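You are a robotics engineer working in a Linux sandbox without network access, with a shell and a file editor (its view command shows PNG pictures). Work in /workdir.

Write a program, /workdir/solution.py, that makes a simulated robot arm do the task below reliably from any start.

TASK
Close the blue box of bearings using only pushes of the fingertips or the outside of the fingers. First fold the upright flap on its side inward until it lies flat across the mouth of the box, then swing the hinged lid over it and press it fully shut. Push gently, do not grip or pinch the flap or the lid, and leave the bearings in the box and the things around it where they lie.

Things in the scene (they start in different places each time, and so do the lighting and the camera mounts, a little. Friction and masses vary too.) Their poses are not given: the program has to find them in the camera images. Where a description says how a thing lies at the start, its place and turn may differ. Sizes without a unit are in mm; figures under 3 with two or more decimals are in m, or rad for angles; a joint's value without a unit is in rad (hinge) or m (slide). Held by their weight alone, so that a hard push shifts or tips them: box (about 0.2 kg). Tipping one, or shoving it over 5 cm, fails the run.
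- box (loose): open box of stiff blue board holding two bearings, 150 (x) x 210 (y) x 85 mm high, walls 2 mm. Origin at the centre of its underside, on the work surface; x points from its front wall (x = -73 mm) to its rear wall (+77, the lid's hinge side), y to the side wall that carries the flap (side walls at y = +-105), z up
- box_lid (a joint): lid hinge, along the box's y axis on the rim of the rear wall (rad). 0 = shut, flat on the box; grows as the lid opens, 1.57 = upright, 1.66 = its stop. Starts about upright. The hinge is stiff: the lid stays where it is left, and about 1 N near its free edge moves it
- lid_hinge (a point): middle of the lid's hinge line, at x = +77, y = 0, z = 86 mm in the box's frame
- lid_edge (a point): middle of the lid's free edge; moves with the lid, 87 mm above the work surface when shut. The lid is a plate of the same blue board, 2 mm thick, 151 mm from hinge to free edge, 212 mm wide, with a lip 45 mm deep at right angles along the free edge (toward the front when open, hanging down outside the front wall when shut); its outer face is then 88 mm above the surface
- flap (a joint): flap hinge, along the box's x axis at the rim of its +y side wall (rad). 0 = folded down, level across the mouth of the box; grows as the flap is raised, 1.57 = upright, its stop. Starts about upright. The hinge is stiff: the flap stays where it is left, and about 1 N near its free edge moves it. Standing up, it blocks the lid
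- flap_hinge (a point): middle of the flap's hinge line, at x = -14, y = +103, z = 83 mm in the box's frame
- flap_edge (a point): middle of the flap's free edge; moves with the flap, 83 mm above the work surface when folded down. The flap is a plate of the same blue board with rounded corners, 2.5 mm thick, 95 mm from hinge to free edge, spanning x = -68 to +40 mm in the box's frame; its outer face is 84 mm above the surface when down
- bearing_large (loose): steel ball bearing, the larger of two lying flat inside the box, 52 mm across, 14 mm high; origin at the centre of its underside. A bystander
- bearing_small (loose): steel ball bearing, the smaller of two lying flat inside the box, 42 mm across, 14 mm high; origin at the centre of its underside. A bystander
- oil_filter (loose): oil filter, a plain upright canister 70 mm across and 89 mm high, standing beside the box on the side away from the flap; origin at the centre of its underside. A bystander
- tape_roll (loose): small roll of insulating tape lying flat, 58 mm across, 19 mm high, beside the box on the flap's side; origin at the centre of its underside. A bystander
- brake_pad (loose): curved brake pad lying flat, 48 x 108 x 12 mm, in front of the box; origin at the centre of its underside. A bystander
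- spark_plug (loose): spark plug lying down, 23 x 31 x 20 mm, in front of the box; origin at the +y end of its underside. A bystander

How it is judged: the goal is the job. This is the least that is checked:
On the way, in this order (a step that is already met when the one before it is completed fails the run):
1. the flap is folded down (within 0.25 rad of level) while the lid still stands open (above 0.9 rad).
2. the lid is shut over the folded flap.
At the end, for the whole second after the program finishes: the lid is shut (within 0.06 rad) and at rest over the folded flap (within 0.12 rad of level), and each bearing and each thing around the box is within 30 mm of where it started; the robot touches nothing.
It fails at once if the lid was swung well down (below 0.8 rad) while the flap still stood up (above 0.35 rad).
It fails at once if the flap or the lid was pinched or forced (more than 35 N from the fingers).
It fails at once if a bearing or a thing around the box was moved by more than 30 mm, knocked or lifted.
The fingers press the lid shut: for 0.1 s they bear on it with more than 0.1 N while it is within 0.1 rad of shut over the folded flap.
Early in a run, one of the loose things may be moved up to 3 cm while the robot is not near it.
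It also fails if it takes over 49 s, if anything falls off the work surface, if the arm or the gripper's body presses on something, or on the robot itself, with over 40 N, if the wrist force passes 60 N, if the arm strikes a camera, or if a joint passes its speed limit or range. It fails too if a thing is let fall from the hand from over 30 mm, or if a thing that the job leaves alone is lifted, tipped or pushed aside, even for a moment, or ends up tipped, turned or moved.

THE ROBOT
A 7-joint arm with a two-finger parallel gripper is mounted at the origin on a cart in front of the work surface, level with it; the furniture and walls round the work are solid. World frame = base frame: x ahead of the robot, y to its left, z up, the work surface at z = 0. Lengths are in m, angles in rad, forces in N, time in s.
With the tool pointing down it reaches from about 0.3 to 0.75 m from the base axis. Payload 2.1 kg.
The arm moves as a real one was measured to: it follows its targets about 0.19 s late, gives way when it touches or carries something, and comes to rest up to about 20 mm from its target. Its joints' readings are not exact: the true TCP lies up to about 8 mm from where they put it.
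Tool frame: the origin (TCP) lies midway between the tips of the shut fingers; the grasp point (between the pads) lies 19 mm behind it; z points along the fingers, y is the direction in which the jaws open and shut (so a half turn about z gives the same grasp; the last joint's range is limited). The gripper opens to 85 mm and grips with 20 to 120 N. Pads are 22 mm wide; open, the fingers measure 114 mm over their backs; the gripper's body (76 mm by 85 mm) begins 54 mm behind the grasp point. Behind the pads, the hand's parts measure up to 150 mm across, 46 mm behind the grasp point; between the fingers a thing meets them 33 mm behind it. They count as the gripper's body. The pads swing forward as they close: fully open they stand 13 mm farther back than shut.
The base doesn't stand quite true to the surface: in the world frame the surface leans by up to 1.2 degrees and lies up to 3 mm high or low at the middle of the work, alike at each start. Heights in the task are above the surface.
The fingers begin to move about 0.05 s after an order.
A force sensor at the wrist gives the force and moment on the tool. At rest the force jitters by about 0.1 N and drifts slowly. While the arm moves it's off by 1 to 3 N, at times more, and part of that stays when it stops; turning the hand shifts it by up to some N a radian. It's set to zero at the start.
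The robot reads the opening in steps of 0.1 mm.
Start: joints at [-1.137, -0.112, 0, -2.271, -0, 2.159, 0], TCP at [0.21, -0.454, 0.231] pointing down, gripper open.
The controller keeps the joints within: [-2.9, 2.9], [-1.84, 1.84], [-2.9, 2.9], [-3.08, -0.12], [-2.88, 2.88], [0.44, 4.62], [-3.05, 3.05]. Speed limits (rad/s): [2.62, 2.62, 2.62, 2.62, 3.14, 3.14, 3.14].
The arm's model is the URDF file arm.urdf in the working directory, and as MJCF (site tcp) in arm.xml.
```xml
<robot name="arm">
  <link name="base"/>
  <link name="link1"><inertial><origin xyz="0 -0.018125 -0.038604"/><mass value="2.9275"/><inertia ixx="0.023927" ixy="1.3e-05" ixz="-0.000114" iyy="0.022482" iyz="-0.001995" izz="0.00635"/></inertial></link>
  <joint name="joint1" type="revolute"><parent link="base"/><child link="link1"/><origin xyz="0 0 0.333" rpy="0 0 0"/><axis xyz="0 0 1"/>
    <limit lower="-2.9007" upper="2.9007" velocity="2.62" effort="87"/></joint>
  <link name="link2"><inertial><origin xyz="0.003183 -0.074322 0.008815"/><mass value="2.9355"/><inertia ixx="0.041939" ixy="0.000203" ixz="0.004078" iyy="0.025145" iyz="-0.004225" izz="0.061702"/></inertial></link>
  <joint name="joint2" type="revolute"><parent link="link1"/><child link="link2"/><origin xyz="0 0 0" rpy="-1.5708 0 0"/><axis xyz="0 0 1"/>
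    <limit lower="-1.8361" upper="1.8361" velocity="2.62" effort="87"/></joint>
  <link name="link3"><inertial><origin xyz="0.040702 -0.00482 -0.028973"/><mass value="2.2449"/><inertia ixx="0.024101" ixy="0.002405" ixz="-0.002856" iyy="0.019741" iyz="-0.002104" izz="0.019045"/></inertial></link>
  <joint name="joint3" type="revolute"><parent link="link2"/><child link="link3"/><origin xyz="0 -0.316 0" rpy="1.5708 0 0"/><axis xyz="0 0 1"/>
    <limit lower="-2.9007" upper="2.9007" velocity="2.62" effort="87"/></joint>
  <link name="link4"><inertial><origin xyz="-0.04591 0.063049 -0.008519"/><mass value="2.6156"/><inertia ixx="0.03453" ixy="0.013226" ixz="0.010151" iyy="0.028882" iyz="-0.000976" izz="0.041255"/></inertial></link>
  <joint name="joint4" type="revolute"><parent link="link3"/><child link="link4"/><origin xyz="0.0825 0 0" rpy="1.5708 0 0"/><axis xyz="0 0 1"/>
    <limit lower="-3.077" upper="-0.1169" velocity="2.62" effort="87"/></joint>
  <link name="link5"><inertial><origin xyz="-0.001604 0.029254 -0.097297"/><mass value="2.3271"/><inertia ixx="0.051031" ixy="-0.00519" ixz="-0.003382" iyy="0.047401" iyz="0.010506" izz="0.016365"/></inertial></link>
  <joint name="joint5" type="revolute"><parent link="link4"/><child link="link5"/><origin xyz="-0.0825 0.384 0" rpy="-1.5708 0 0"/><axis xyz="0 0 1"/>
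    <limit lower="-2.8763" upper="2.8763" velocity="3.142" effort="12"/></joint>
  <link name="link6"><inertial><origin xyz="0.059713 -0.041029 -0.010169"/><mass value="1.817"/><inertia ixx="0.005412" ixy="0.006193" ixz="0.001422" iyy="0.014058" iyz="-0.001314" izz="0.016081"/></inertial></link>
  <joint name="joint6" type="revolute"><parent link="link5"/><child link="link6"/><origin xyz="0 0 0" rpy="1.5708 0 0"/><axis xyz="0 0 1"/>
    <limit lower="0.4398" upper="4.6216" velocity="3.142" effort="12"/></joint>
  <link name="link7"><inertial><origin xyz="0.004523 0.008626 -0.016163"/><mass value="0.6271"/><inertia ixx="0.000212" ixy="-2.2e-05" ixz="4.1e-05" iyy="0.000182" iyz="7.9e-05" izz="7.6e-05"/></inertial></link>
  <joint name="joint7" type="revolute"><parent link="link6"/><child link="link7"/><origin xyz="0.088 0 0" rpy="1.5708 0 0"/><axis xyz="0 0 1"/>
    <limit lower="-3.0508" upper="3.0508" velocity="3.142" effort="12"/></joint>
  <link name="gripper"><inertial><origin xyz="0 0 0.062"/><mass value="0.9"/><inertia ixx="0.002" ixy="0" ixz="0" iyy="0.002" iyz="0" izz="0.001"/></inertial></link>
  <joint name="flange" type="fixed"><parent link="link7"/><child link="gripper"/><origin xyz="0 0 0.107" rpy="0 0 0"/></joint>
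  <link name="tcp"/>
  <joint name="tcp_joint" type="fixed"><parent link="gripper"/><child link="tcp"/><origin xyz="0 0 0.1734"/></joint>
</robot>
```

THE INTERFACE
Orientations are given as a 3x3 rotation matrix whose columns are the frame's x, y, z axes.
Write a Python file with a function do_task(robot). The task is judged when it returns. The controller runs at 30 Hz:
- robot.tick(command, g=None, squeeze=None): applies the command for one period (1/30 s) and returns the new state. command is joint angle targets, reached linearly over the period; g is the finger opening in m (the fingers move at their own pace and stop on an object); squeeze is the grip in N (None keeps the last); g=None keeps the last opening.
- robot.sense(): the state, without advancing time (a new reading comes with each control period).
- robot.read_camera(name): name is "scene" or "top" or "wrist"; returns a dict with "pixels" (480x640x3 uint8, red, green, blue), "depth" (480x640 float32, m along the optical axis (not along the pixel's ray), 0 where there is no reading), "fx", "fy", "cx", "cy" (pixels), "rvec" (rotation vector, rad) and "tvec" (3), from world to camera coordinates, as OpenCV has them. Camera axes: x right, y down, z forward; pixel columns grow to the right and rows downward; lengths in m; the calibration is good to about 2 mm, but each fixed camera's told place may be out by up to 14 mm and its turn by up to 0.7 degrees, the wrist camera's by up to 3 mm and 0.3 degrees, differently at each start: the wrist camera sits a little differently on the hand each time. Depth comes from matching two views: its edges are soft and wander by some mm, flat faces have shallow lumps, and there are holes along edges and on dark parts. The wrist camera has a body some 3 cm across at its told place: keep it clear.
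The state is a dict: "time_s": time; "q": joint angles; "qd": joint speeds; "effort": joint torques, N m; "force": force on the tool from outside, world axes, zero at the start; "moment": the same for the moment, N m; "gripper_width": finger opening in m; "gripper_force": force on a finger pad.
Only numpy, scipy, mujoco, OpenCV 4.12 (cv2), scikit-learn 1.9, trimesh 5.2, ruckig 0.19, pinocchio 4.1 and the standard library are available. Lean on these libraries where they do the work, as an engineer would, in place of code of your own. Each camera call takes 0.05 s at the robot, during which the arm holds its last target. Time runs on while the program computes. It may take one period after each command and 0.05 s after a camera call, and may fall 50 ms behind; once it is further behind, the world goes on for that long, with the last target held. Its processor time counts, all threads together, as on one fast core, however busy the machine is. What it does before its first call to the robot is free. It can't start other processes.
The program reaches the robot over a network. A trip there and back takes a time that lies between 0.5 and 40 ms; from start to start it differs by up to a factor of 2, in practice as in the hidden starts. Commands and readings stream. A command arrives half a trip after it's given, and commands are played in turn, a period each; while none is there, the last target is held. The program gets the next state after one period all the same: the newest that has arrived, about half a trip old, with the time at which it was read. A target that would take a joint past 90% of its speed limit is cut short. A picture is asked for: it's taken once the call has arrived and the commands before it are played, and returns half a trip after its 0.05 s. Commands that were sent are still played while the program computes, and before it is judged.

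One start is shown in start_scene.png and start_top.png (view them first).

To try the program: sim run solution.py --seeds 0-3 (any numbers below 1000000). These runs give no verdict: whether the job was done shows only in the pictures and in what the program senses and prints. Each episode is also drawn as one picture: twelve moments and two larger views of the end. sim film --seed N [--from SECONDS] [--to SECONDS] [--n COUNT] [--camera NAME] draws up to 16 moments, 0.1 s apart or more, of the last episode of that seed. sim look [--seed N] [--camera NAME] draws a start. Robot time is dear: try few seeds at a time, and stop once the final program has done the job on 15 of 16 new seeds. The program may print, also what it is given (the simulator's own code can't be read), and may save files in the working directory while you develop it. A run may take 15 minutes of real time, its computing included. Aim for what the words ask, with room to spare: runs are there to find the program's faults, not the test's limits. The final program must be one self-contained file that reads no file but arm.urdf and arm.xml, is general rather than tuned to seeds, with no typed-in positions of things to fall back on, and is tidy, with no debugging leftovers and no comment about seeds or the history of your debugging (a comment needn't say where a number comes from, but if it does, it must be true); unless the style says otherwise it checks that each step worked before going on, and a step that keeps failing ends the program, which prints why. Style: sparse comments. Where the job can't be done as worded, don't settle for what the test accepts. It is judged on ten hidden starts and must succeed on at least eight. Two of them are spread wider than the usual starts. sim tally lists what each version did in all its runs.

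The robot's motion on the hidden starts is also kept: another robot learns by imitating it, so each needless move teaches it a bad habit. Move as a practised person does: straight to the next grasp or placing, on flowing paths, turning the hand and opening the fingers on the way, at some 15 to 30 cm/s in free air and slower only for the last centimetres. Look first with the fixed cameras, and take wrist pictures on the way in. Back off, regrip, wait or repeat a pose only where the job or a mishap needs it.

View /workdir/start_scene.png

View /workdir/start_top.png

```bash
cd /workdir; ls -la; cat arm.xml; sim --help; sim run --help; sim look --help; sim film --help; nproc
```

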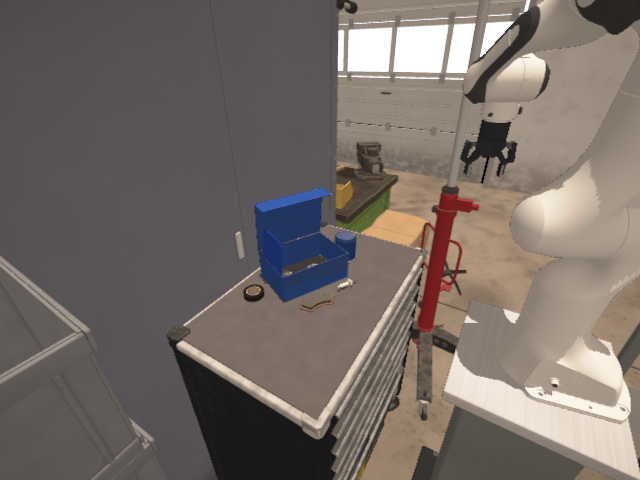

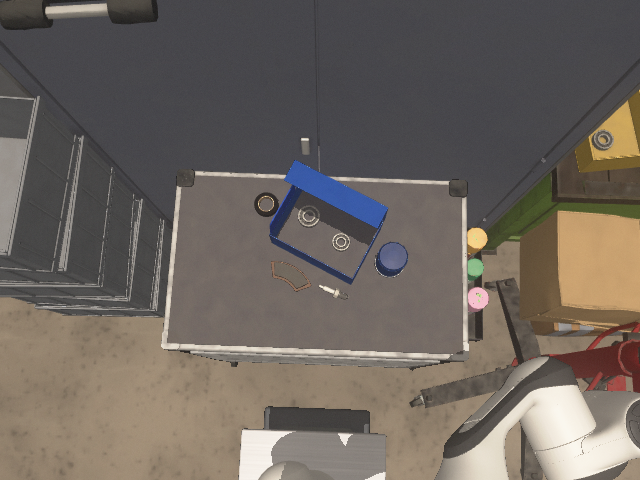

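```text
total 748
drwxr-xr-x  3 agent agent   4096 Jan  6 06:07 .
drwxr-xr-x 23 root  root    4096 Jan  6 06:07 ..
-rw-r--r--  1 agent agent   3548 Jan  1  1970 arm.urdf
-rw-r--r--  1 agent agent   2518 Jan  1  1970 arm.xml
drwxr-xr-x  2 agent agent   4096 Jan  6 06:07 pics
-rw-r--r--  1 agent agent 321467 Jan  1  1970 start_scene.png
-rw-r--r--  1 agent agent 418109 Jan  1  1970 start_top.png
<mujoco model="arm">
  <compiler angle="radian" eulerseq="XYZ"/>
  <worldbody>
    <body name="link1" pos="0 0 0.333" euler="0 0 0">
      <joint name="joint1" axis="0 0 1" range="-2.9007 2.9007" armature="0.14"/>
      <inertial pos="0 -0.018125 -0.038604" mass="2.9275" fullinertia="0.023927 0.022482 0.00635 1.3e-05 -0.000114 -0.001995"/>
      <body name="link2" pos="0 0 0" euler="-1.5708 0 0">
        <joint name="joint2" axis="0 0 1" range="-1.8361 1.8361" armature="0.252"/>
        <inertial pos="0.003183 -0.074322 0.008815" mass="2.9355" fullinertia="0.041939 0.025145 0.061702 0.000203 0.004078 -0.004225"/>
        <body name="link3" pos="0 -0.316 0" euler="1.5708 0 0">
          <joint name="joint3" axis="0 0 1" range="-2.9007 2.9007" armature="0.127"/>
          <inertial pos="0.040702 -0.00482 -0.028973" mass="2.2449" fullinertia="0.024101 0.019741 0.019045 0.002405 -0.002856 -0.002104"/>
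          <body name="link4" pos="0.0825 0 0" euler="1.5708 0 0">
            <joint name="joint4" axis="0 0 1" range="-3.077 -0.1169" armature="0.0602"/>
            <inertial pos="-0.04591 0.063049 -0.008519" mass="2.6156" fullinertia="0.03453 0.028882 0.041255 0.013226 0.010151 -0.000976"/>
            <body name="link5" pos="-0.0825 0.384 0" euler="-1.5708 0 0">
              <joint name="joint5" axis="0 0 1" range="-2.8763 2.8763" armature="0.0346"/>
              <inertial pos="-0.001604 0.029254 -0.097297" mass="2.3271" fullinertia="0.051031 0.047401 0.016365 -0.00519 -0.003382 0.010506"/>
              <body name="link6" pos="0 0 0" euler="1.5708 0 0">
                <joint name="joint6" axis="0 0 1" range="0.4398 4.6216" armature="0.0386"/>
                <inertial pos="0.059713 -0.041029 -0.010169" mass="1.817" fullinertia="0.005412 0.014058 0.016081 0.006193 0.001422 -0.001314"/>
                <body name="link7" pos="0.088 0 0" euler="1.5708 0 0">
                  <joint name="joint7" axis="0 0 1" range="-3.0508 3.0508" armature="0.025"/>
                  <inertial pos="0.004523 0.008626 -0.016163" mass="0.6271" fullinertia="0.000212 0.000182 7.6e-05 -2.2e-05 4.1e-05 7.9e-05"/>
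                  <body name="gripper" pos="0 0 0.107" euler="0 0 0">
                    <inertial pos="0 0 0.062" mass="0.9" diaginertia="0.002 0.002 0.001"/>
                    <site name="tcp" pos="0 0 0.1734"/>
                  </body>
                </body>
              </body>
            </body>
          </body>
        </body>
      </body>
    </body>
  </worldbody>
</mujoco>usage: sim [-h] {run,look,film,tally} ...

positional arguments:
  {run,look,film,tally}

options:
  -h, --help            show this help message and exit
usage: sim run [-h] [--seeds SEEDS] [--film] program

positional arguments:
  program

options:
  -h, --help     show this help message and exit
  --seeds SEEDS
  --film
usage: sim look [-h] [--seed SEED] [--camera CAMERA]

options:
  -h, --help       show this help message and exit
  --seed SEED
  --camera CAMERA
usage: sim film [-h] [--seed SEED] [--from START] [--to STOP] [--n N]
                [--camera CAMERA]

options:
  -h, --help       show this help message and exit
  --seed SEED
  --from START
  --to STOP
  --n N
  --camera CAMERA
4
```

```bash
cd /workdir; mkdir -p dev; cat > dev/cap.py <<'E'
import numpy as np, pickle, time, os
def do_task(robot):
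    s=robot.sense()
    d={n:robot.read_camera(n) for n in ("top","scene","wrist")}
    d['s']=s
    k=len([f for f in os.listdir('dev') if f.startswith('cap_')])
    name='dev/cap_%d.pkl'%int(abs(d['top']['tvec'][0]*1e7))
    pickle.dump(d,open(name,'wb'))
    print(name,s, robot.sense()['time_s'])
    for n in ("top","scene","wrist"):
        print(n,{k:v for k,v in d[n].items() if k not in('pixels','depth')})
E
sim run dev/cap.py --seeds 0-7; ls pics dev; sim tally
```

```text
seed 0: ran (1.51 s)
  peaks (forces smoothed over 0.04 s; joint_speed as a share of its limit): {'wrist_N': 0.09, 'joint_speed': 0.0}
  printed:
    dev/cap_252218.pkl {'time_s': 0.0, 'q': array([-1.13702042e+00, -1.05033314e-01,  3.94291466e-05, -2.27062653e+00,
           -4.33687366e-06,  2.15929468e+00,  3.89117139e-05]), 'qd': array([-3.73502024e-03, -1.52955854e-03, -3.19574543e-03,  6.64125056e-05,
            1.49145025e-03,  6.02546920e-03,  4.82935122e-04]), 'effort': array([ -0.24626684, -27.59357004,  -0.36041249,  23.46988245,
             0.66161845,   2.57386869,  -0.07372751]), 'force': array([0., 0., 0.]), 'moment': array([-0.00164018, -0.00106093, -0.00246709]), 'gripper_force': 0.0, 'gripper_width': 0.08542799999999999} 0.2
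    top {'fx': 629.6894183238367, 'fy': 629.6894183238367, 'cx': 326.5035858370642, 'cy': 240.44994420099354, 'rvec': array([ 2.09457027, -2.11783131,  0.21514817]), 'tvec': array([0.02522184, 0.56623173, 1.35726827])}
    scene {'fx': 321.03965922390097, 'fy': 321.03965922390097, 'cx': 318.93789503194415, 'cy': 239.3100756943859, 'rvec': array([ 0.59875863, -2.41762883,  1.41023765]), 'tvec': array([0.43933615, 0.24828746, 0.6796918 ])}
    wrist {'fx': 513.8315899280605, 'fy': 513.8315899280605, 'cx': 328.01822821733117, 'cy': 232.04962400470387, 'rvec': array([-2.81576518, -0.62049049, -0.08083374]), 'tvec': array([ 0.02408776, -0.51572897,  0.24639275])}
seed 1: ran (1.5 s)
  peaks (forces smoothed over 0.04 s; joint_speed as a share of its limit): {'wrist_N': 0.09, 'joint_speed': 0.0}
  printed:
    dev/cap_231759.pkl {'time_s': 0.0, 'q': array([-1.13699549e+00, -1.05010466e-01,  4.66103665e-06, -2.27065135e+00,
            2.70574951e-06,  2.15936063e+00, -1.03656830e-05]), 'qd': array([-0.00319339, -0.00015401,  0.00387089,  0.00327068,  0.00195639,
            0.00321398,  0.00154409]), 'effort': array([ -0.24413285, -27.57769114,  -0.35277892,  23.4887845 ,
             0.67576317,   2.5799673 ,  -0.07397613]), 'force': array([0., 0., 0.]), 'moment': array([ 0.00243455, -0.00557015,  0.00164798]), 'gripper_force': 0.0, 'gripper_width': 0.08542799999999999} 0.1917
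    top {'fx': 629.6894183238367, 'fy': 629.6894183238367, 'cx': 326.5035858370642, 'cy': 240.44994420099354, 'rvec': array([ 2.0974536 , -2.1393414 ,  0.18908831]), 'tvec': array([0.02317597, 0.52179206, 1.36149383])}
    scene {'fx': 321.03965922390097, 'fy': 321.03965922390097, 'cx': 318.93789503194415, 'cy': 239.3100756943859, 'rvec': array([ 0.67282384, -2.39061083,  1.39433592]), 'tvec': array([0.48427903, 0.25472932, 0.66637458])}
    wrist {'fx': 513.8315899280605, 'fy': 513.8315899280605, 'cx': 328.01822821733117, 'cy': 232.04962400470387, 'rvec': array([-2.81576518, -0.62049049, -0.08083374]), 'tvec': array([ 0.02408493, -0.51572939,  0.24639323])}
seed 2: ran (1.53 s)
  peaks (forces smoothed over 0.04 s; joint_speed as a share of its limit): {'wrist_N': 0.09, 'joint_speed': 0.0}
  printed:
    dev/cap_252754.pkl {'time_s': 0.0, 'q': array([-1.13696193e+00, -1.05009613e-01,  2.06954696e-05, -2.27062886e+00,
           -2.44182801e-05,  2.15938063e+00,  6.24915269e-06]), 'qd': array([ 0.00227783,  0.00132381,  0.00209148, -0.00263387,  0.00149915,
            0.00132406,  0.00039915]), 'effort': array([ -0.2465533 , -27.59226617,  -0.37651119,  23.46970924,
             0.66596864,   2.57494637,  -0.09090304]), 'force': array([0., 0., 0.]), 'moment': array([ 0.00061313,  0.00319876, -0.00174216]), 'gripper_force': 0.0, 'gripper_width': 0.08542799999999999} 0.225
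    top {'fx': 629.6894183238367, 'fy': 629.6894183238367, 'cx': 326.5035858370642, 'cy': 240.44994420099354, 'rvec': array([ 2.07368581, -2.13194648,  0.20425606]), 'tvec': array([0.02527545, 0.55351544, 1.38764164])}
    scene {'fx': 321.03965922390097, 'fy': 321.03965922390097, 'cx': 318.93789503194415, 'cy': 239.3100756943859, 'rvec': array([ 0.66234143, -2.40999131,  1.39666246]), 'tvec': array([0.44282795, 0.25300671, 0.68040179])}
    wrist {'fx': 513.8315899280605, 'fy': 513.8315899280605, 'cx': 328.01822821733117, 'cy': 232.04962400470387, 'rvec': array([-2.8157654 , -0.62049048, -0.08083376]), 'tvec': array([ 0.02407912, -0.51572938,  0.24639518])}
seed 3: ran (1.52 s)
  peaks (forces smoothed over 0.04 s; joint_speed as a share of its limit): {'wrist_N': 0.09, 'joint_speed': 0.0}
  printed:
    dev/cap_83823.pkl {'time_s': 0.0, 'q': array([-1.13698611e+00, -1.05014099e-01, -4.20518913e-06, -2.27063169e+00,
            3.62598590e-05,  2.15934749e+00,  1.41105193e-05]), 'qd': array([ 3.44431900e-04,  2.05482851e-03, -8.59163116e-04, -1.77147639e-03,
           -2.95327485e-04, -1.85118218e-03, -8.38732277e-05]), 'effort': array([ -0.23043208, -27.58548533,  -0.36822099,  23.4552078 ,
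             0.66555582,   2.58416288,  -0.07066213]), 'force': array([0., 0., 0.]), 'moment': array([-0.0016203 , -0.00225251, -0.00344448]), 'gripper_force': 0.0, 'gripper_width': 0.08542799999999999} 0.2083
    top {'fx': 629.6894183238367, 'fy': 629.6894183238367, 'cx': 326.5035858370642, 'cy': 240.44994420099354, 'rvec': array([ 2.10138355, -2.12876553,  0.19679232]), 'tvec': array([0.00838232, 0.54457759, 1.38696576])}
    scene {'fx': 321.03965922390097, 'fy': 321.03965922390097, 'cx': 318.93789503194415, 'cy': 239.3100756943859, 'rvec': array([ 0.69461815, -2.39394573,  1.42044338]), 'tvec': array([0.45608267, 0.27661829, 0.68159006])}
    wrist {'fx': 513.8315899280605, 'fy': 513.8315899280605, 'cx': 328.01822821733117, 'cy': 232.04962400470387, 'rvec': array([-2.81576571, -0.62048994, -0.08083417]), 'tvec': array([ 0.02408478, -0.51572957,  0.24639284])}
seed 4: ran (1.52 s)
  peaks (forces smoothed over 0.04 s; joint_speed as a share of its limit): {'wrist_N': 0.09, 'joint_speed': 0.0}
  printed:
    dev/cap_434734.pkl {'time_s': 0.0, 'q': array([-1.13698961e+00, -1.05009417e-01,  1.36554584e-05, -2.27061170e+00,
            7.90628759e-06,  2.15934579e+00, -3.99905619e-05]), 'qd': array([-1.10200084e-03, -1.64037912e-03, -1.82865444e-03,  9.39958018e-04,
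            1.12524182e-03, -3.39471087e-04, -9.34767185e-05]), 'effort': array([ -0.24085488, -27.60511703,  -0.37402366,  23.47262125,
             0.65833231,   2.59585062,  -0.0947497 ]), 'force': array([0., 0., 0.]), 'moment': array([ 0.00639784, -0.00459519,  0.00687055]), 'gripper_force': 0.0, 'gripper_width': 0.08542799999999999} 0.2083
    top {'fx': 629.6894183238367, 'fy': 629.6894183238367, 'cx': 326.5035858370642, 'cy': 240.44994420099354, 'rvec': array([ 2.01963146, -2.18716687,  0.21618045]), 'tvec': array([0.04347349, 0.55737106, 1.34020551])}
    scene {'fx': 321.03965922390097, 'fy': 321.03965922390097, 'cx': 318.93789503194415, 'cy': 239.3100756943859, 'rvec': array([ 0.67341515, -2.41875847,  1.39854095]), 'tvec': array([0.46267647, 0.26950442, 0.70411896])}
    wrist {'fx': 513.8315899280605, 'fy': 513.8315899280605, 'cx': 328.01822821733117, 'cy': 232.04962400470387, 'rvec': array([-2.8157654 , -0.62049022, -0.08083387]), 'tvec': array([ 0.02408551, -0.51572915,  0.2463932 ])}
seed 5: ran (1.52 s)
  peaks (forces smoothed over 0.04 s; joint_speed as a share of its limit): {'wrist_N': 0.09, 'joint_speed': 0.0}
  printed:
    dev/cap_266605.pkl {'time_s': 0.0, 'q': array([-1.13698423e+00, -1.05035852e-01,  7.17293153e-06, -2.27066971e+00,
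            1.26422754e-05,  2.15931446e+00, -4.75415222e-05]), 'qd': array([-1.84781595e-03, -3.27884704e-03,  9.98117885e-04,  8.67265892e-06,
            1.33731707e-03, -4.26902630e-03, -2.24096552e-03]), 'effort': array([ -0.23423183, -27.60897375,  -0.3594704 ,  23.44789884,
             0.65546693,   2.57100287,  -0.06724757]), 'force': array([0., 0., 0.]), 'moment': array([-0.00054069,  0.00144726,  0.00231997]), 'gripper_force': 0.0, 'gripper_width': 0.08542799999999999} 0.2167
    top {'fx': 629.6894183238367, 'fy': 629.6894183238367, 'cx': 326.5035858370642, 'cy': 240.44994420099354, 'rvec': array([ 2.0550092 , -2.14630806,  0.22339398]), 'tvec': array([0.02666053, 0.55228523, 1.37274542])}
    scene {'fx': 321.03965922390097, 'fy': 321.03965922390097, 'cx': 318.93789503194415, 'cy': 239.3100756943859, 'rvec': array([ 0.6655899 , -2.34973316,  1.44119981]), 'tvec': array([0.48494847, 0.28083576, 0.66740244])}
    wrist {'fx': 513.8315899280605, 'fy': 513.8315899280605, 'cx': 328.01822821733117, 'cy': 232.04962400470387, 'rvec': array([-2.8157654 , -0.62049022, -0.08083387]), 'tvec': array([ 0.02408075, -0.51572927,  0.2463947 ])}
seed 6: ran (1.52 s)
  peaks (forces smoothed over 0.04 s; joint_speed as a share of its limit): {'wrist_N': 0.09, 'joint_speed': 0.0}
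  printed:
    dev/cap_179259.pkl {'time_s': 0.0, 'q': array([-1.13702266e+00, -1.05039947e-01,  6.27244838e-06, -2.27064238e+00,
           -3.27035287e-05,  2.15937632e+00, -4.40622246e-06]), 'qd': array([ 0.00021308, -0.00193034, -0.00131019,  0.00121393,  0.00045854,
           -0.00056576,  0.00025729]), 'effort': array([ -0.22738881, -27.57851398,  -0.35973483,  23.47273097,
             0.64845045,   2.58308568,  -0.08506246]), 'force': array([0., 0., 0.]), 'moment': array([0.00281469, 0.0010243 , 0.00130547]), 'gripper_force': 0.0, 'gripper_width': 0.08542799999999999} 0.2167
    top {'fx': 629.6894183238367, 'fy': 629.6894183238367, 'cx': 326.5035858370642, 'cy': 240.44994420099354, 'rvec': array([ 2.13653866, -2.08156601,  0.20929617]), 'tvec': array([-0.01792597,  0.53796707,  1.38629454])}
    scene {'fx': 321.03965922390097, 'fy': 321.03965922390097, 'cx': 318.93789503194415, 'cy': 239.3100756943859, 'rvec': array([ 0.62376706, -2.39594243,  1.40533836]), 'tvec': array([0.48718106, 0.26734386, 0.69688153])}
    wrist {'fx': 513.8315899280605, 'fy': 513.8315899280605, 'cx': 328.01822821733117, 'cy': 232.04962400470387, 'rvec': array([-2.8157654 , -0.62049022, -0.08083387]), 'tvec': array([ 0.02408508, -0.51572955,  0.24639287])}
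seed 7: ran (1.52 s)
  peaks (forces smoothed over 0.04 s; joint_speed as a share of its limit): {'wrist_N': 0.09, 'joint_speed': 0.0}
  printed:
    dev/cap_119421.pkl {'time_s': 0.0, 'q': array([-1.13701352e+00, -1.05008567e-01,  9.60466860e-07, -2.27067928e+00,
            8.10726244e-06,  2.15932254e+00, -5.71667792e-06]), 'qd': array([ 0.00013658,  0.00032955,  0.00291136, -0.00205633,  0.00106957,
            0.00185154, -0.00148051]), 'effort': array([ -0.21368492, -27.60327669,  -0.38614389,  23.48742522,
             0.65716481,   2.55679726,  -0.07256044]), 'force': array([0., 0., 0.]), 'moment': array([-0.00343582,  0.00230092,  0.00623332]), 'gripper_force': 0.0, 'gripper_width': 0.08542799999999999} 0.2083
    top {'fx': 629.6894183238367, 'fy': 629.6894183238367, 'cx': 326.5035858370642, 'cy': 240.44994420099354, 'rvec': array([ 2.1104724 , -2.13287531,  0.23331701]), 'tvec': array([-0.01194213,  0.54183678,  1.35243413])}
    scene {'fx': 321.03965922390097, 'fy': 321.03965922390097, 'cx': 318.93789503194415, 'cy': 239.3100756943859, 'rvec': array([ 0.65510045, -2.35393077,  1.44302673]), 'tvec': array([0.44951143, 0.27429122, 0.66546447])}
    wrist {'fx': 513.8315899280605, 'fy': 513.8315899280605, 'cx': 328.01822821733117, 'cy': 232.04962400470387, 'rvec': array([-2.8157654 , -0.62049022, -0.08083387]), 'tvec': array([ 0.02408377, -0.51573037,  0.24639234])}
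8 run
dev:
cap.py
cap_119421.pkl
cap_179259.pkl
cap_231759.pkl
cap_252218.pkl
cap_252754.pkl
cap_266605.pkl
cap_434734.pkl
cap_83823.pkl

pics:
version 1, dev/cap.py: 8 runs, on seeds 0-7; peak wrist force 0 N, highest fall 0 mm, largest shift of a thing to be left alone 0 mm
The program as it stands hasn't run.
```

```bash
cd /workdir; cd dev; i=0; for k in 252218 231759 252754 83823 434734 266605 179259 119421; do mv cap_$k.pkl s$i.pkl; i=$((i+1)); done
cat > v.py <<'E'
import pickle,numpy as np,cv2
T=[];S=[]
for i in range(8):
    d=pickle.load(open(f's{i}.pkl','rb'))
    T.append(cv2.resize(d['top']['pixels'][110:380,140:500],None,fx=1.3,fy=1.3)); S.append(cv2.resize(d['scene']['pixels'][150:360,170:450],(468,351)))
g=lambda L:np.vstack([np.hstack(L[:4]),np.hstack(L[4:])])
cv2.imwrite('a.png',np.vstack([g(T),g(S)])[...,::-1])
d=pickle.load(open('s0.pkl','rb'))
r=[]
for n,(a,b) in dict(top=(1.0,1.45),scene=(.6,1.3),wrist=(0,1.3)).items():
    c=d[n];R=cv2.Rodrigues(c['rvec'])[0];print(n,-R.T@c['tvec'],R.T)
    D=cv2.applyColorMap((np.clip((c['depth']-a)/(b-a),0,1)*255).astype('u1'),cv2.COLORMAP_TURBO);D[c['depth']==0]=0
    r.append(np.vstack([c['pixels'][...,::-1],D]))
cv2.imwrite('b.png',np.hstack(r))
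E
python v.py
```

View /workdir/dev/a.png

View /workdir/dev/b.png

```text
top [0.2687353  0.00928512 1.44607289] [[-0.01007198 -0.97763955  0.21004636]
 [-0.99990742  0.01176887  0.00683024]
 [-0.00914953 -0.20995812 -0.97766757]]
scene [0.1411797  0.61875056 0.560232  ] [[-0.87539605 -0.21067745  0.43508248]
 [-0.48242511  0.43805813 -0.75853219]
 [-0.03078579 -0.8739108  -0.48511045]]
wrist [ 0.16076585 -0.40370174  0.37208229] [[ 9.07427310e-01  4.05954375e-01  1.08520605e-01]
 [ 4.20208138e-01 -8.76093843e-01 -2.36399449e-01]
 [-8.93156833e-04  2.60116557e-01 -9.65576812e-01]]
```

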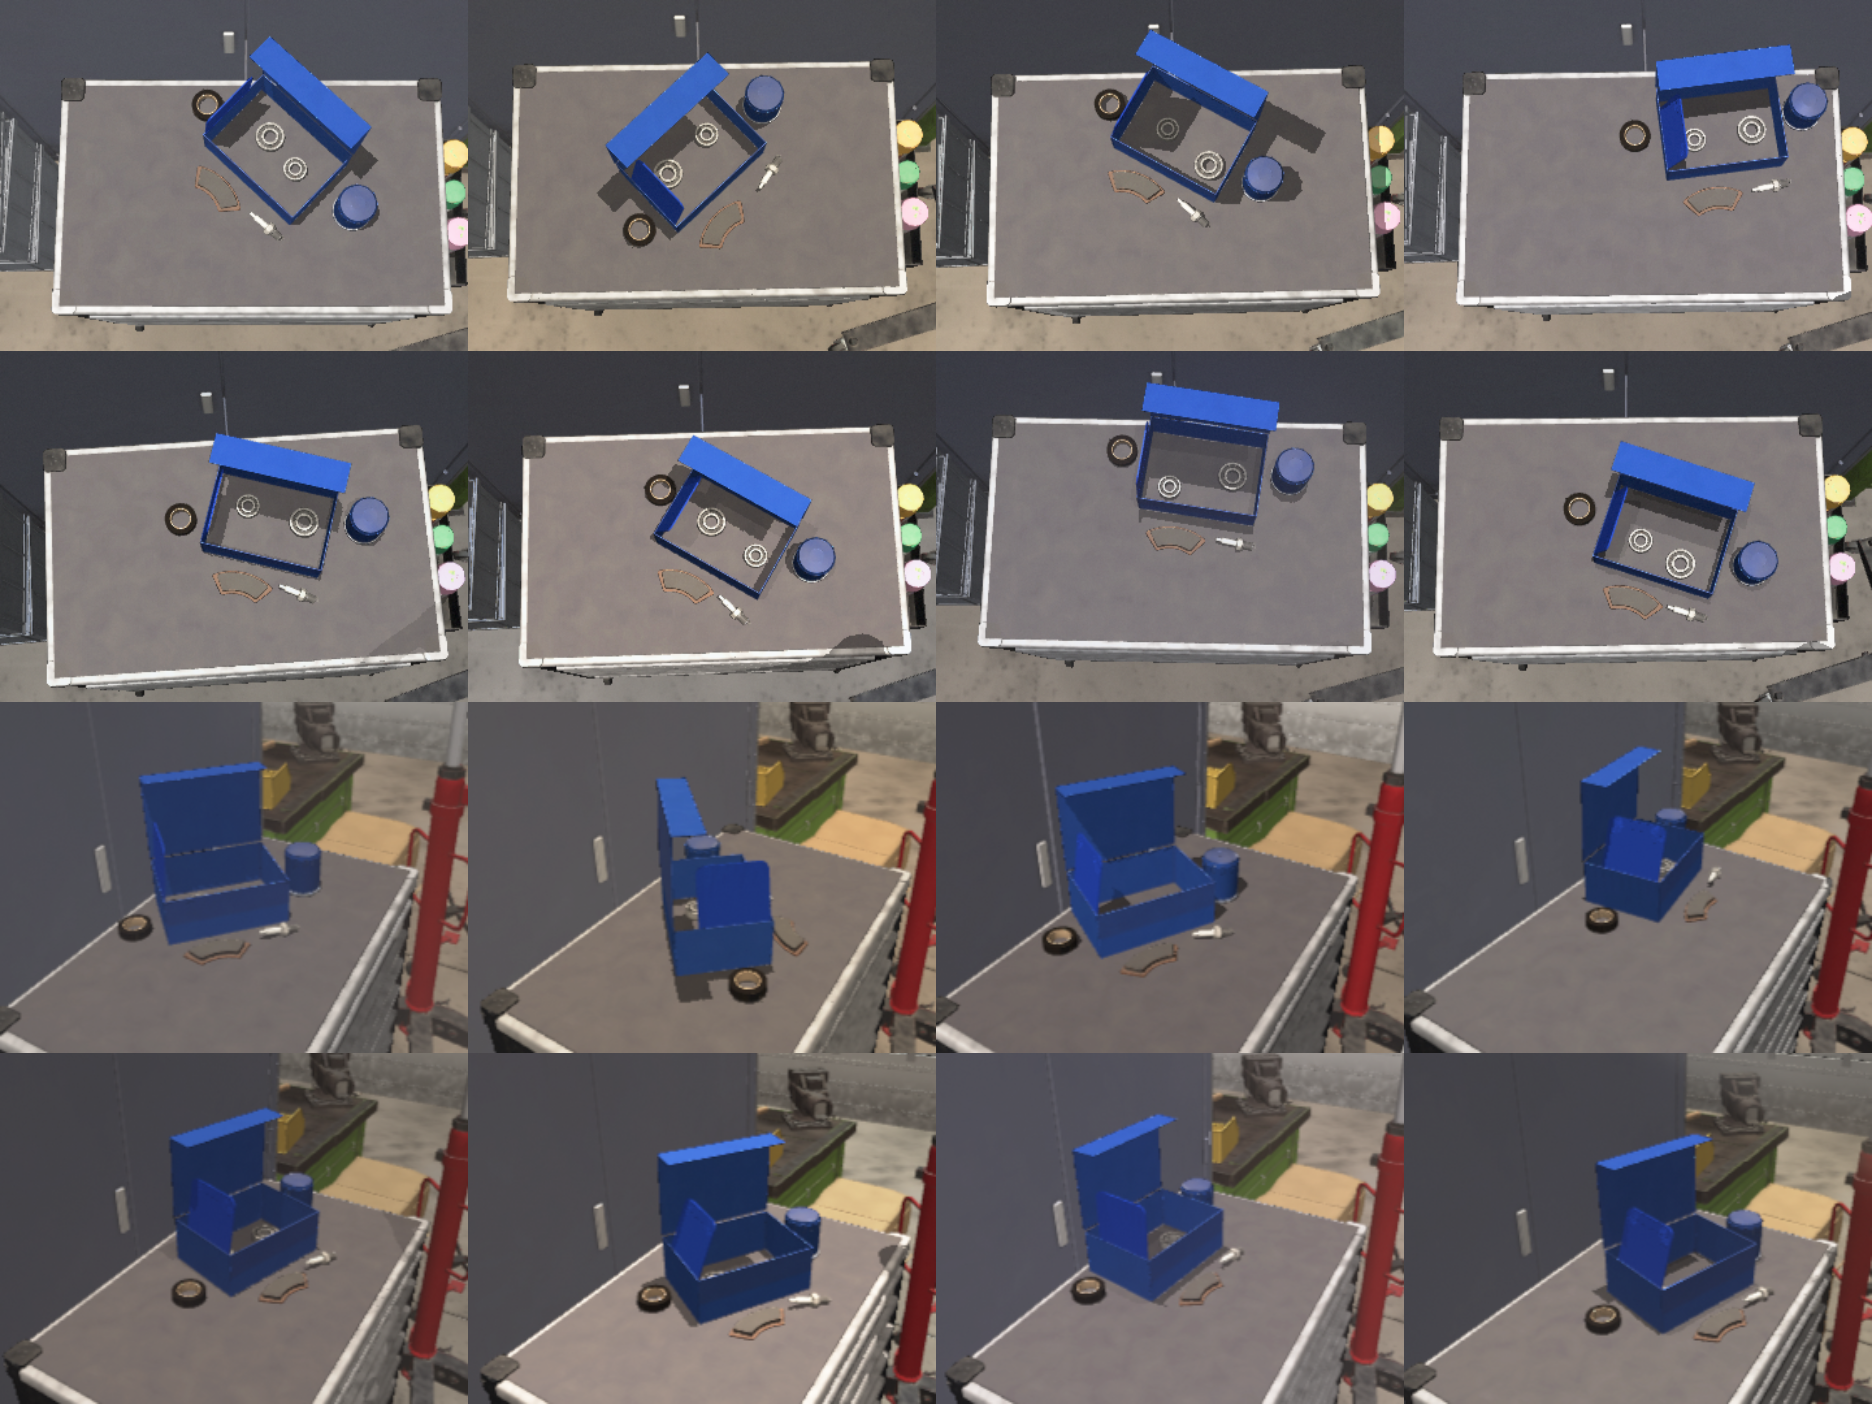

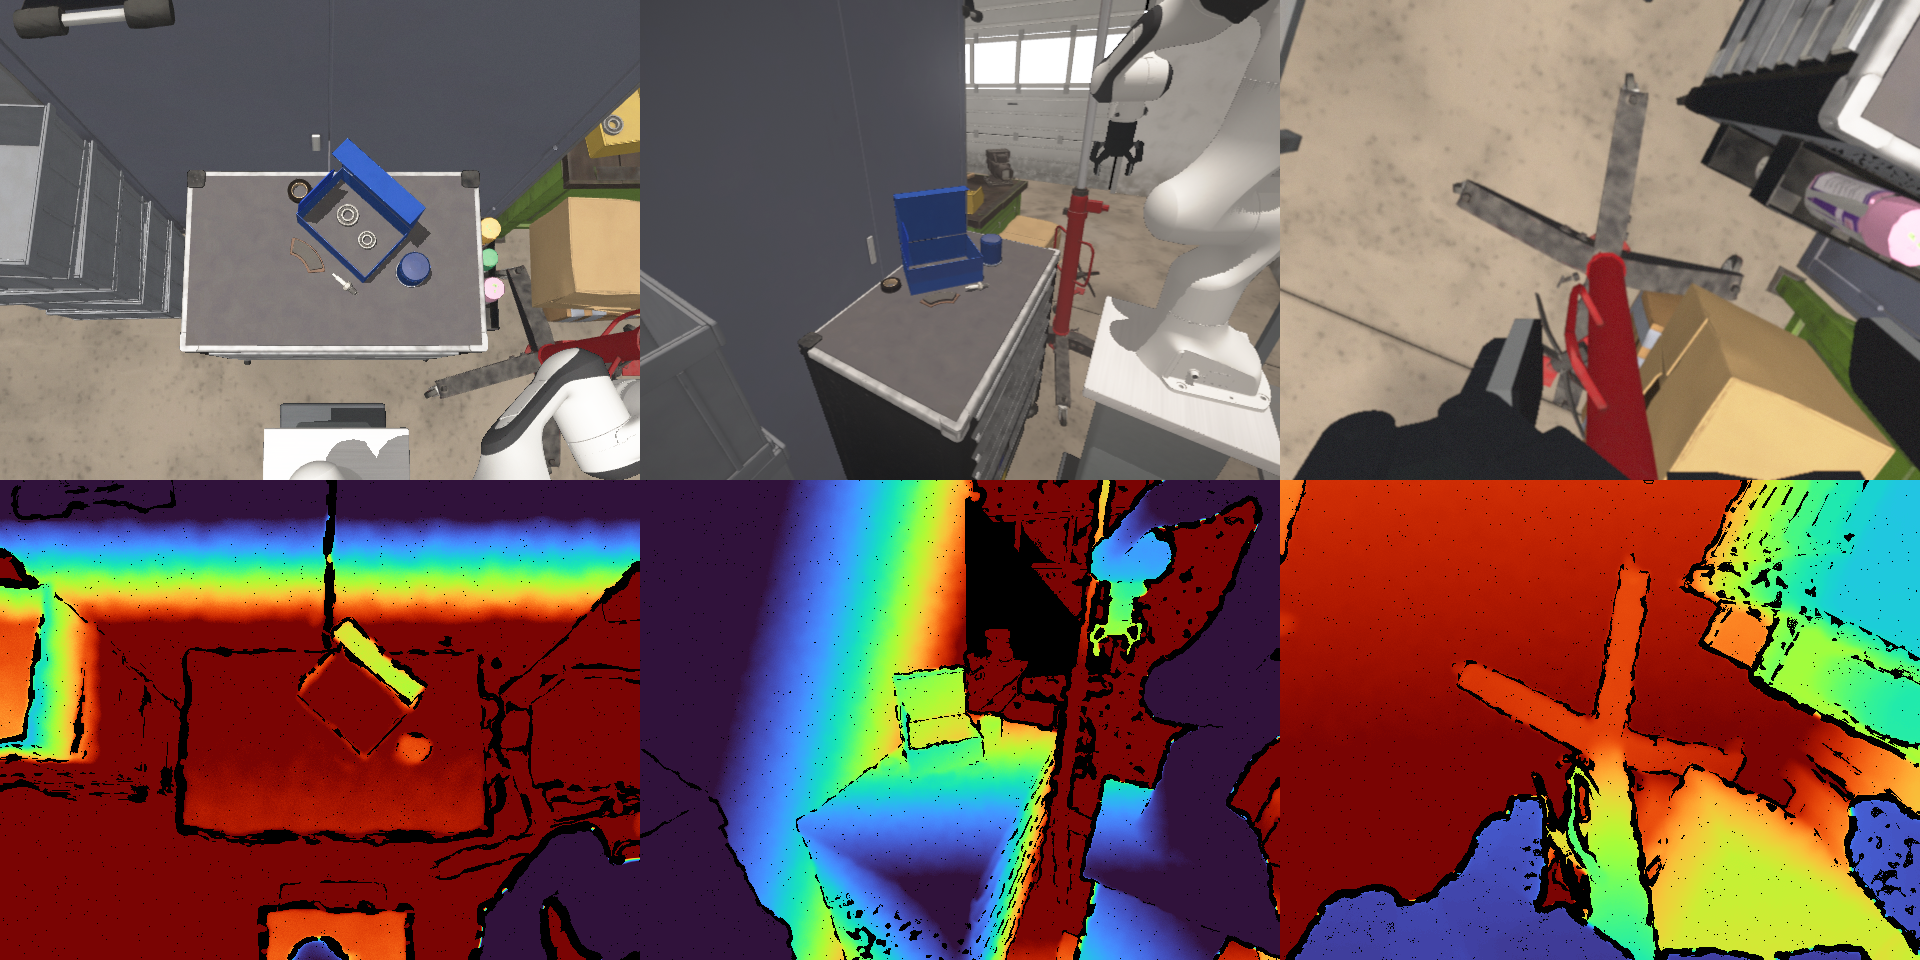

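```bash
cd /workdir/dev; cat > v2.py <<'E'
import pickle,numpy as np,cv2
import matplotlib
E
python v2.py; cat > v2.py <<'E'
import pickle,numpy as np,cv2
def cloud(c):
    R=cv2.Rodrigues(c['rvec'])[0];v,u=np.nonzero(c['depth']>0);z=c['depth'][v,u]
    P=np.c_[(u-c['cx'])/c['fx']*z,(v-c['cy'])/c['fy']*z,z]
    return (P-c['tvec'])@R,c['pixels'][v,u]
def plane(P):
    A=np.c_[P[:,:2],np.ones(len(P))];m=np.ones(len(P),bool)
    for t in(.02,.01,.005,.004):
        w=np.linalg.lstsq(A[m],P[m,2],rcond=None)[0];m=abs(A@w-P[:,2])<t
    return w,(A@w-P[:,2])[m].std()
if __name__=='__main__':
  np.set_printoptions(precision=4,suppress=True)
  for i in range(8):
    d=pickle.load(open(f's{i}.pkl','rb'))
    for n in('top','scene'):
        P,C=cloud(d[n])
        T=P[(abs(P[:,2])<.03)&(P[:,0]>.38)&(P[:,0]<.72)&(abs(P[:,1])<.3)]
        w,s=plane(T)
        W=P[(P[:,0]>.72)&(P[:,0]<1.1)&(P[:,2]>.3)&(P[:,2]<.6)&(abs(P[:,1])<.3)]
        hsv=cv2.cvtColor(C[None],cv2.COLOR_RGB2HSV)[0]
        B=(hsv[:,0]>100)&(hsv[:,0]<125)&(hsv[:,1]>130)&(P[:,2]>.2)
        print(i,n,w[:2],w@[.55,0,1],s,'wall',np.percentile(W[:,0],[1,50,99]),'lip',np.median(P[B],0),np.median(hsv[B],0))
  d=pickle.load(open(f's0.pkl','rb'))
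  ims=[]
  for ax in((1,0),(0,2),(1,2)):
    im=np.full((800,640,3),255,'u1')
    for n in('top','scene'):
        P,C=cloud(d[n])
        m=P[:,2]>-.05;P=P[m];C=C[m]
        off={0:.4,1:0,2:.5}
        u=((P[:,ax[0]]-off[ax[0]])*400+320).astype(int);v=(400-(P[:,ax[1]]-off[ax[1]])*400).astype(int)
        m=(u>=0)&(u<640)&(v>=0)&(v<800);im[v[m],u[m]]=C[m]*.8
    ims.append(im)
  cv2.imwrite('a.png',np.hstack(ims)[...,::-1])
E
python v2.py
```

View /workdir/dev/a.png

```text
0 top [0.0041 0.0082] 0.010576950673467778 0.00217752507561806 wall [0.7865 0.7933 0.8009] lip [ 0.6504 -0.0799  0.2452] [111. 179. 204.]
0 scene [0.0027 0.0155] 0.009158519354672545 0.0017831004856683718 wall [0.7704 0.7758 0.7802] lip [ 0.6472 -0.0897  0.2193] [111. 160.  94.]
1 top [0.0014 0.0188] -0.0025336095431171286 0.002200833615203998 wall [0.7712 0.7776 0.7865] lip [0.5791 0.0779 0.2332] [110. 177. 196.]
1 scene [0.0055 0.0165] -0.006836322725483677 0.0017682459757414155 wall [0.7896 0.7943 0.7999] lip [0.5869 0.072  0.2319] [110. 171. 179.]
2 top [0.0138 0.0116] 0.01923477259030048 0.002194612028701798 wall [0.7866 0.7936 0.8026] lip [ 0.6663 -0.0279  0.253 ] [111. 181. 208.]
2 scene [0.01  0.019] -0.0084352570702079 0.0018157913245369832 wall [0.7757 0.7806 0.7867] lip [ 0.6645 -0.0125  0.2227] [111. 177. 164.]
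3 top [-0.     -0.0035] 0.009187483667660269 0.0021860882831734665 wall [0.7809 0.7874 0.7962] lip [ 0.6682 -0.1124  0.2432] [111. 181. 214.]
3 scene [0.0095 0.0051] 0.005013102881604948 0.0018289223928390724 wall [0.7833 0.7882 0.7949] lip [ 0.6795 -0.0678  0.2367] [111. 176. 189.]
4 top [-0.0011  0.0098] -0.004933819169088371 0.00218012162510228 wall [0.769  0.7771 0.7865] lip [ 0.6052 -0.0713  0.2281] [111. 184. 218.]
4 scene [-0.0004  0.0063] 0.010305980956213608 0.0018496568724504466 wall [0.7814 0.7861 0.7915] lip [ 0.6303 -0.0477  0.2371] [111. 174. 170.]
5 top [-0.0009  0.0079] -0.005994779073447736 0.0022073955425450198 wall [0.7778 0.7862 0.7967] lip [ 0.5816 -0.0502  0.2286] [111. 180. 223.]
5 scene [ 0.0023 -0.0002] 0.006362348282427199 0.0018162053168418013 wall [0.7953 0.8    0.8063] lip [ 0.6106 -0.0425  0.2253] [110. 173.  84.]
6 top [ 0.0152 -0.0003] 0.005370849222322074 0.0021759824675130156 wall [0.7785 0.7853 0.7972] lip [ 0.6864 -0.0513  0.2429] [112. 183. 210.]
6 scene [0.0133 0.0077] 0.009312063173222682 0.0018123883095452825 wall [0.7917 0.7972 0.8041] lip [ 0.7113 -0.0207  0.2369] [112.  174.  171.5]
7 top [0.0093 0.0109] 0.002243683000071421 0.0021919971348463682 wall [0.7811 0.7871 0.7963] lip [ 0.5733 -0.0771  0.2378] [111. 184. 212.]
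7 scene [-0.0061  0.0109] -0.00026815067753487064 0.0017595927279110365 wall [0.7711 0.7767 0.7817] lip [ 0.5708 -0.0402  0.228 ] [111. 173. 187.]
Traceback (most recent call last):
  File "/workdir/dev/v2.py", line 2, in <module>
    import matplotlib
ModuleNotFoundError: No module named 'matplotlib'
```

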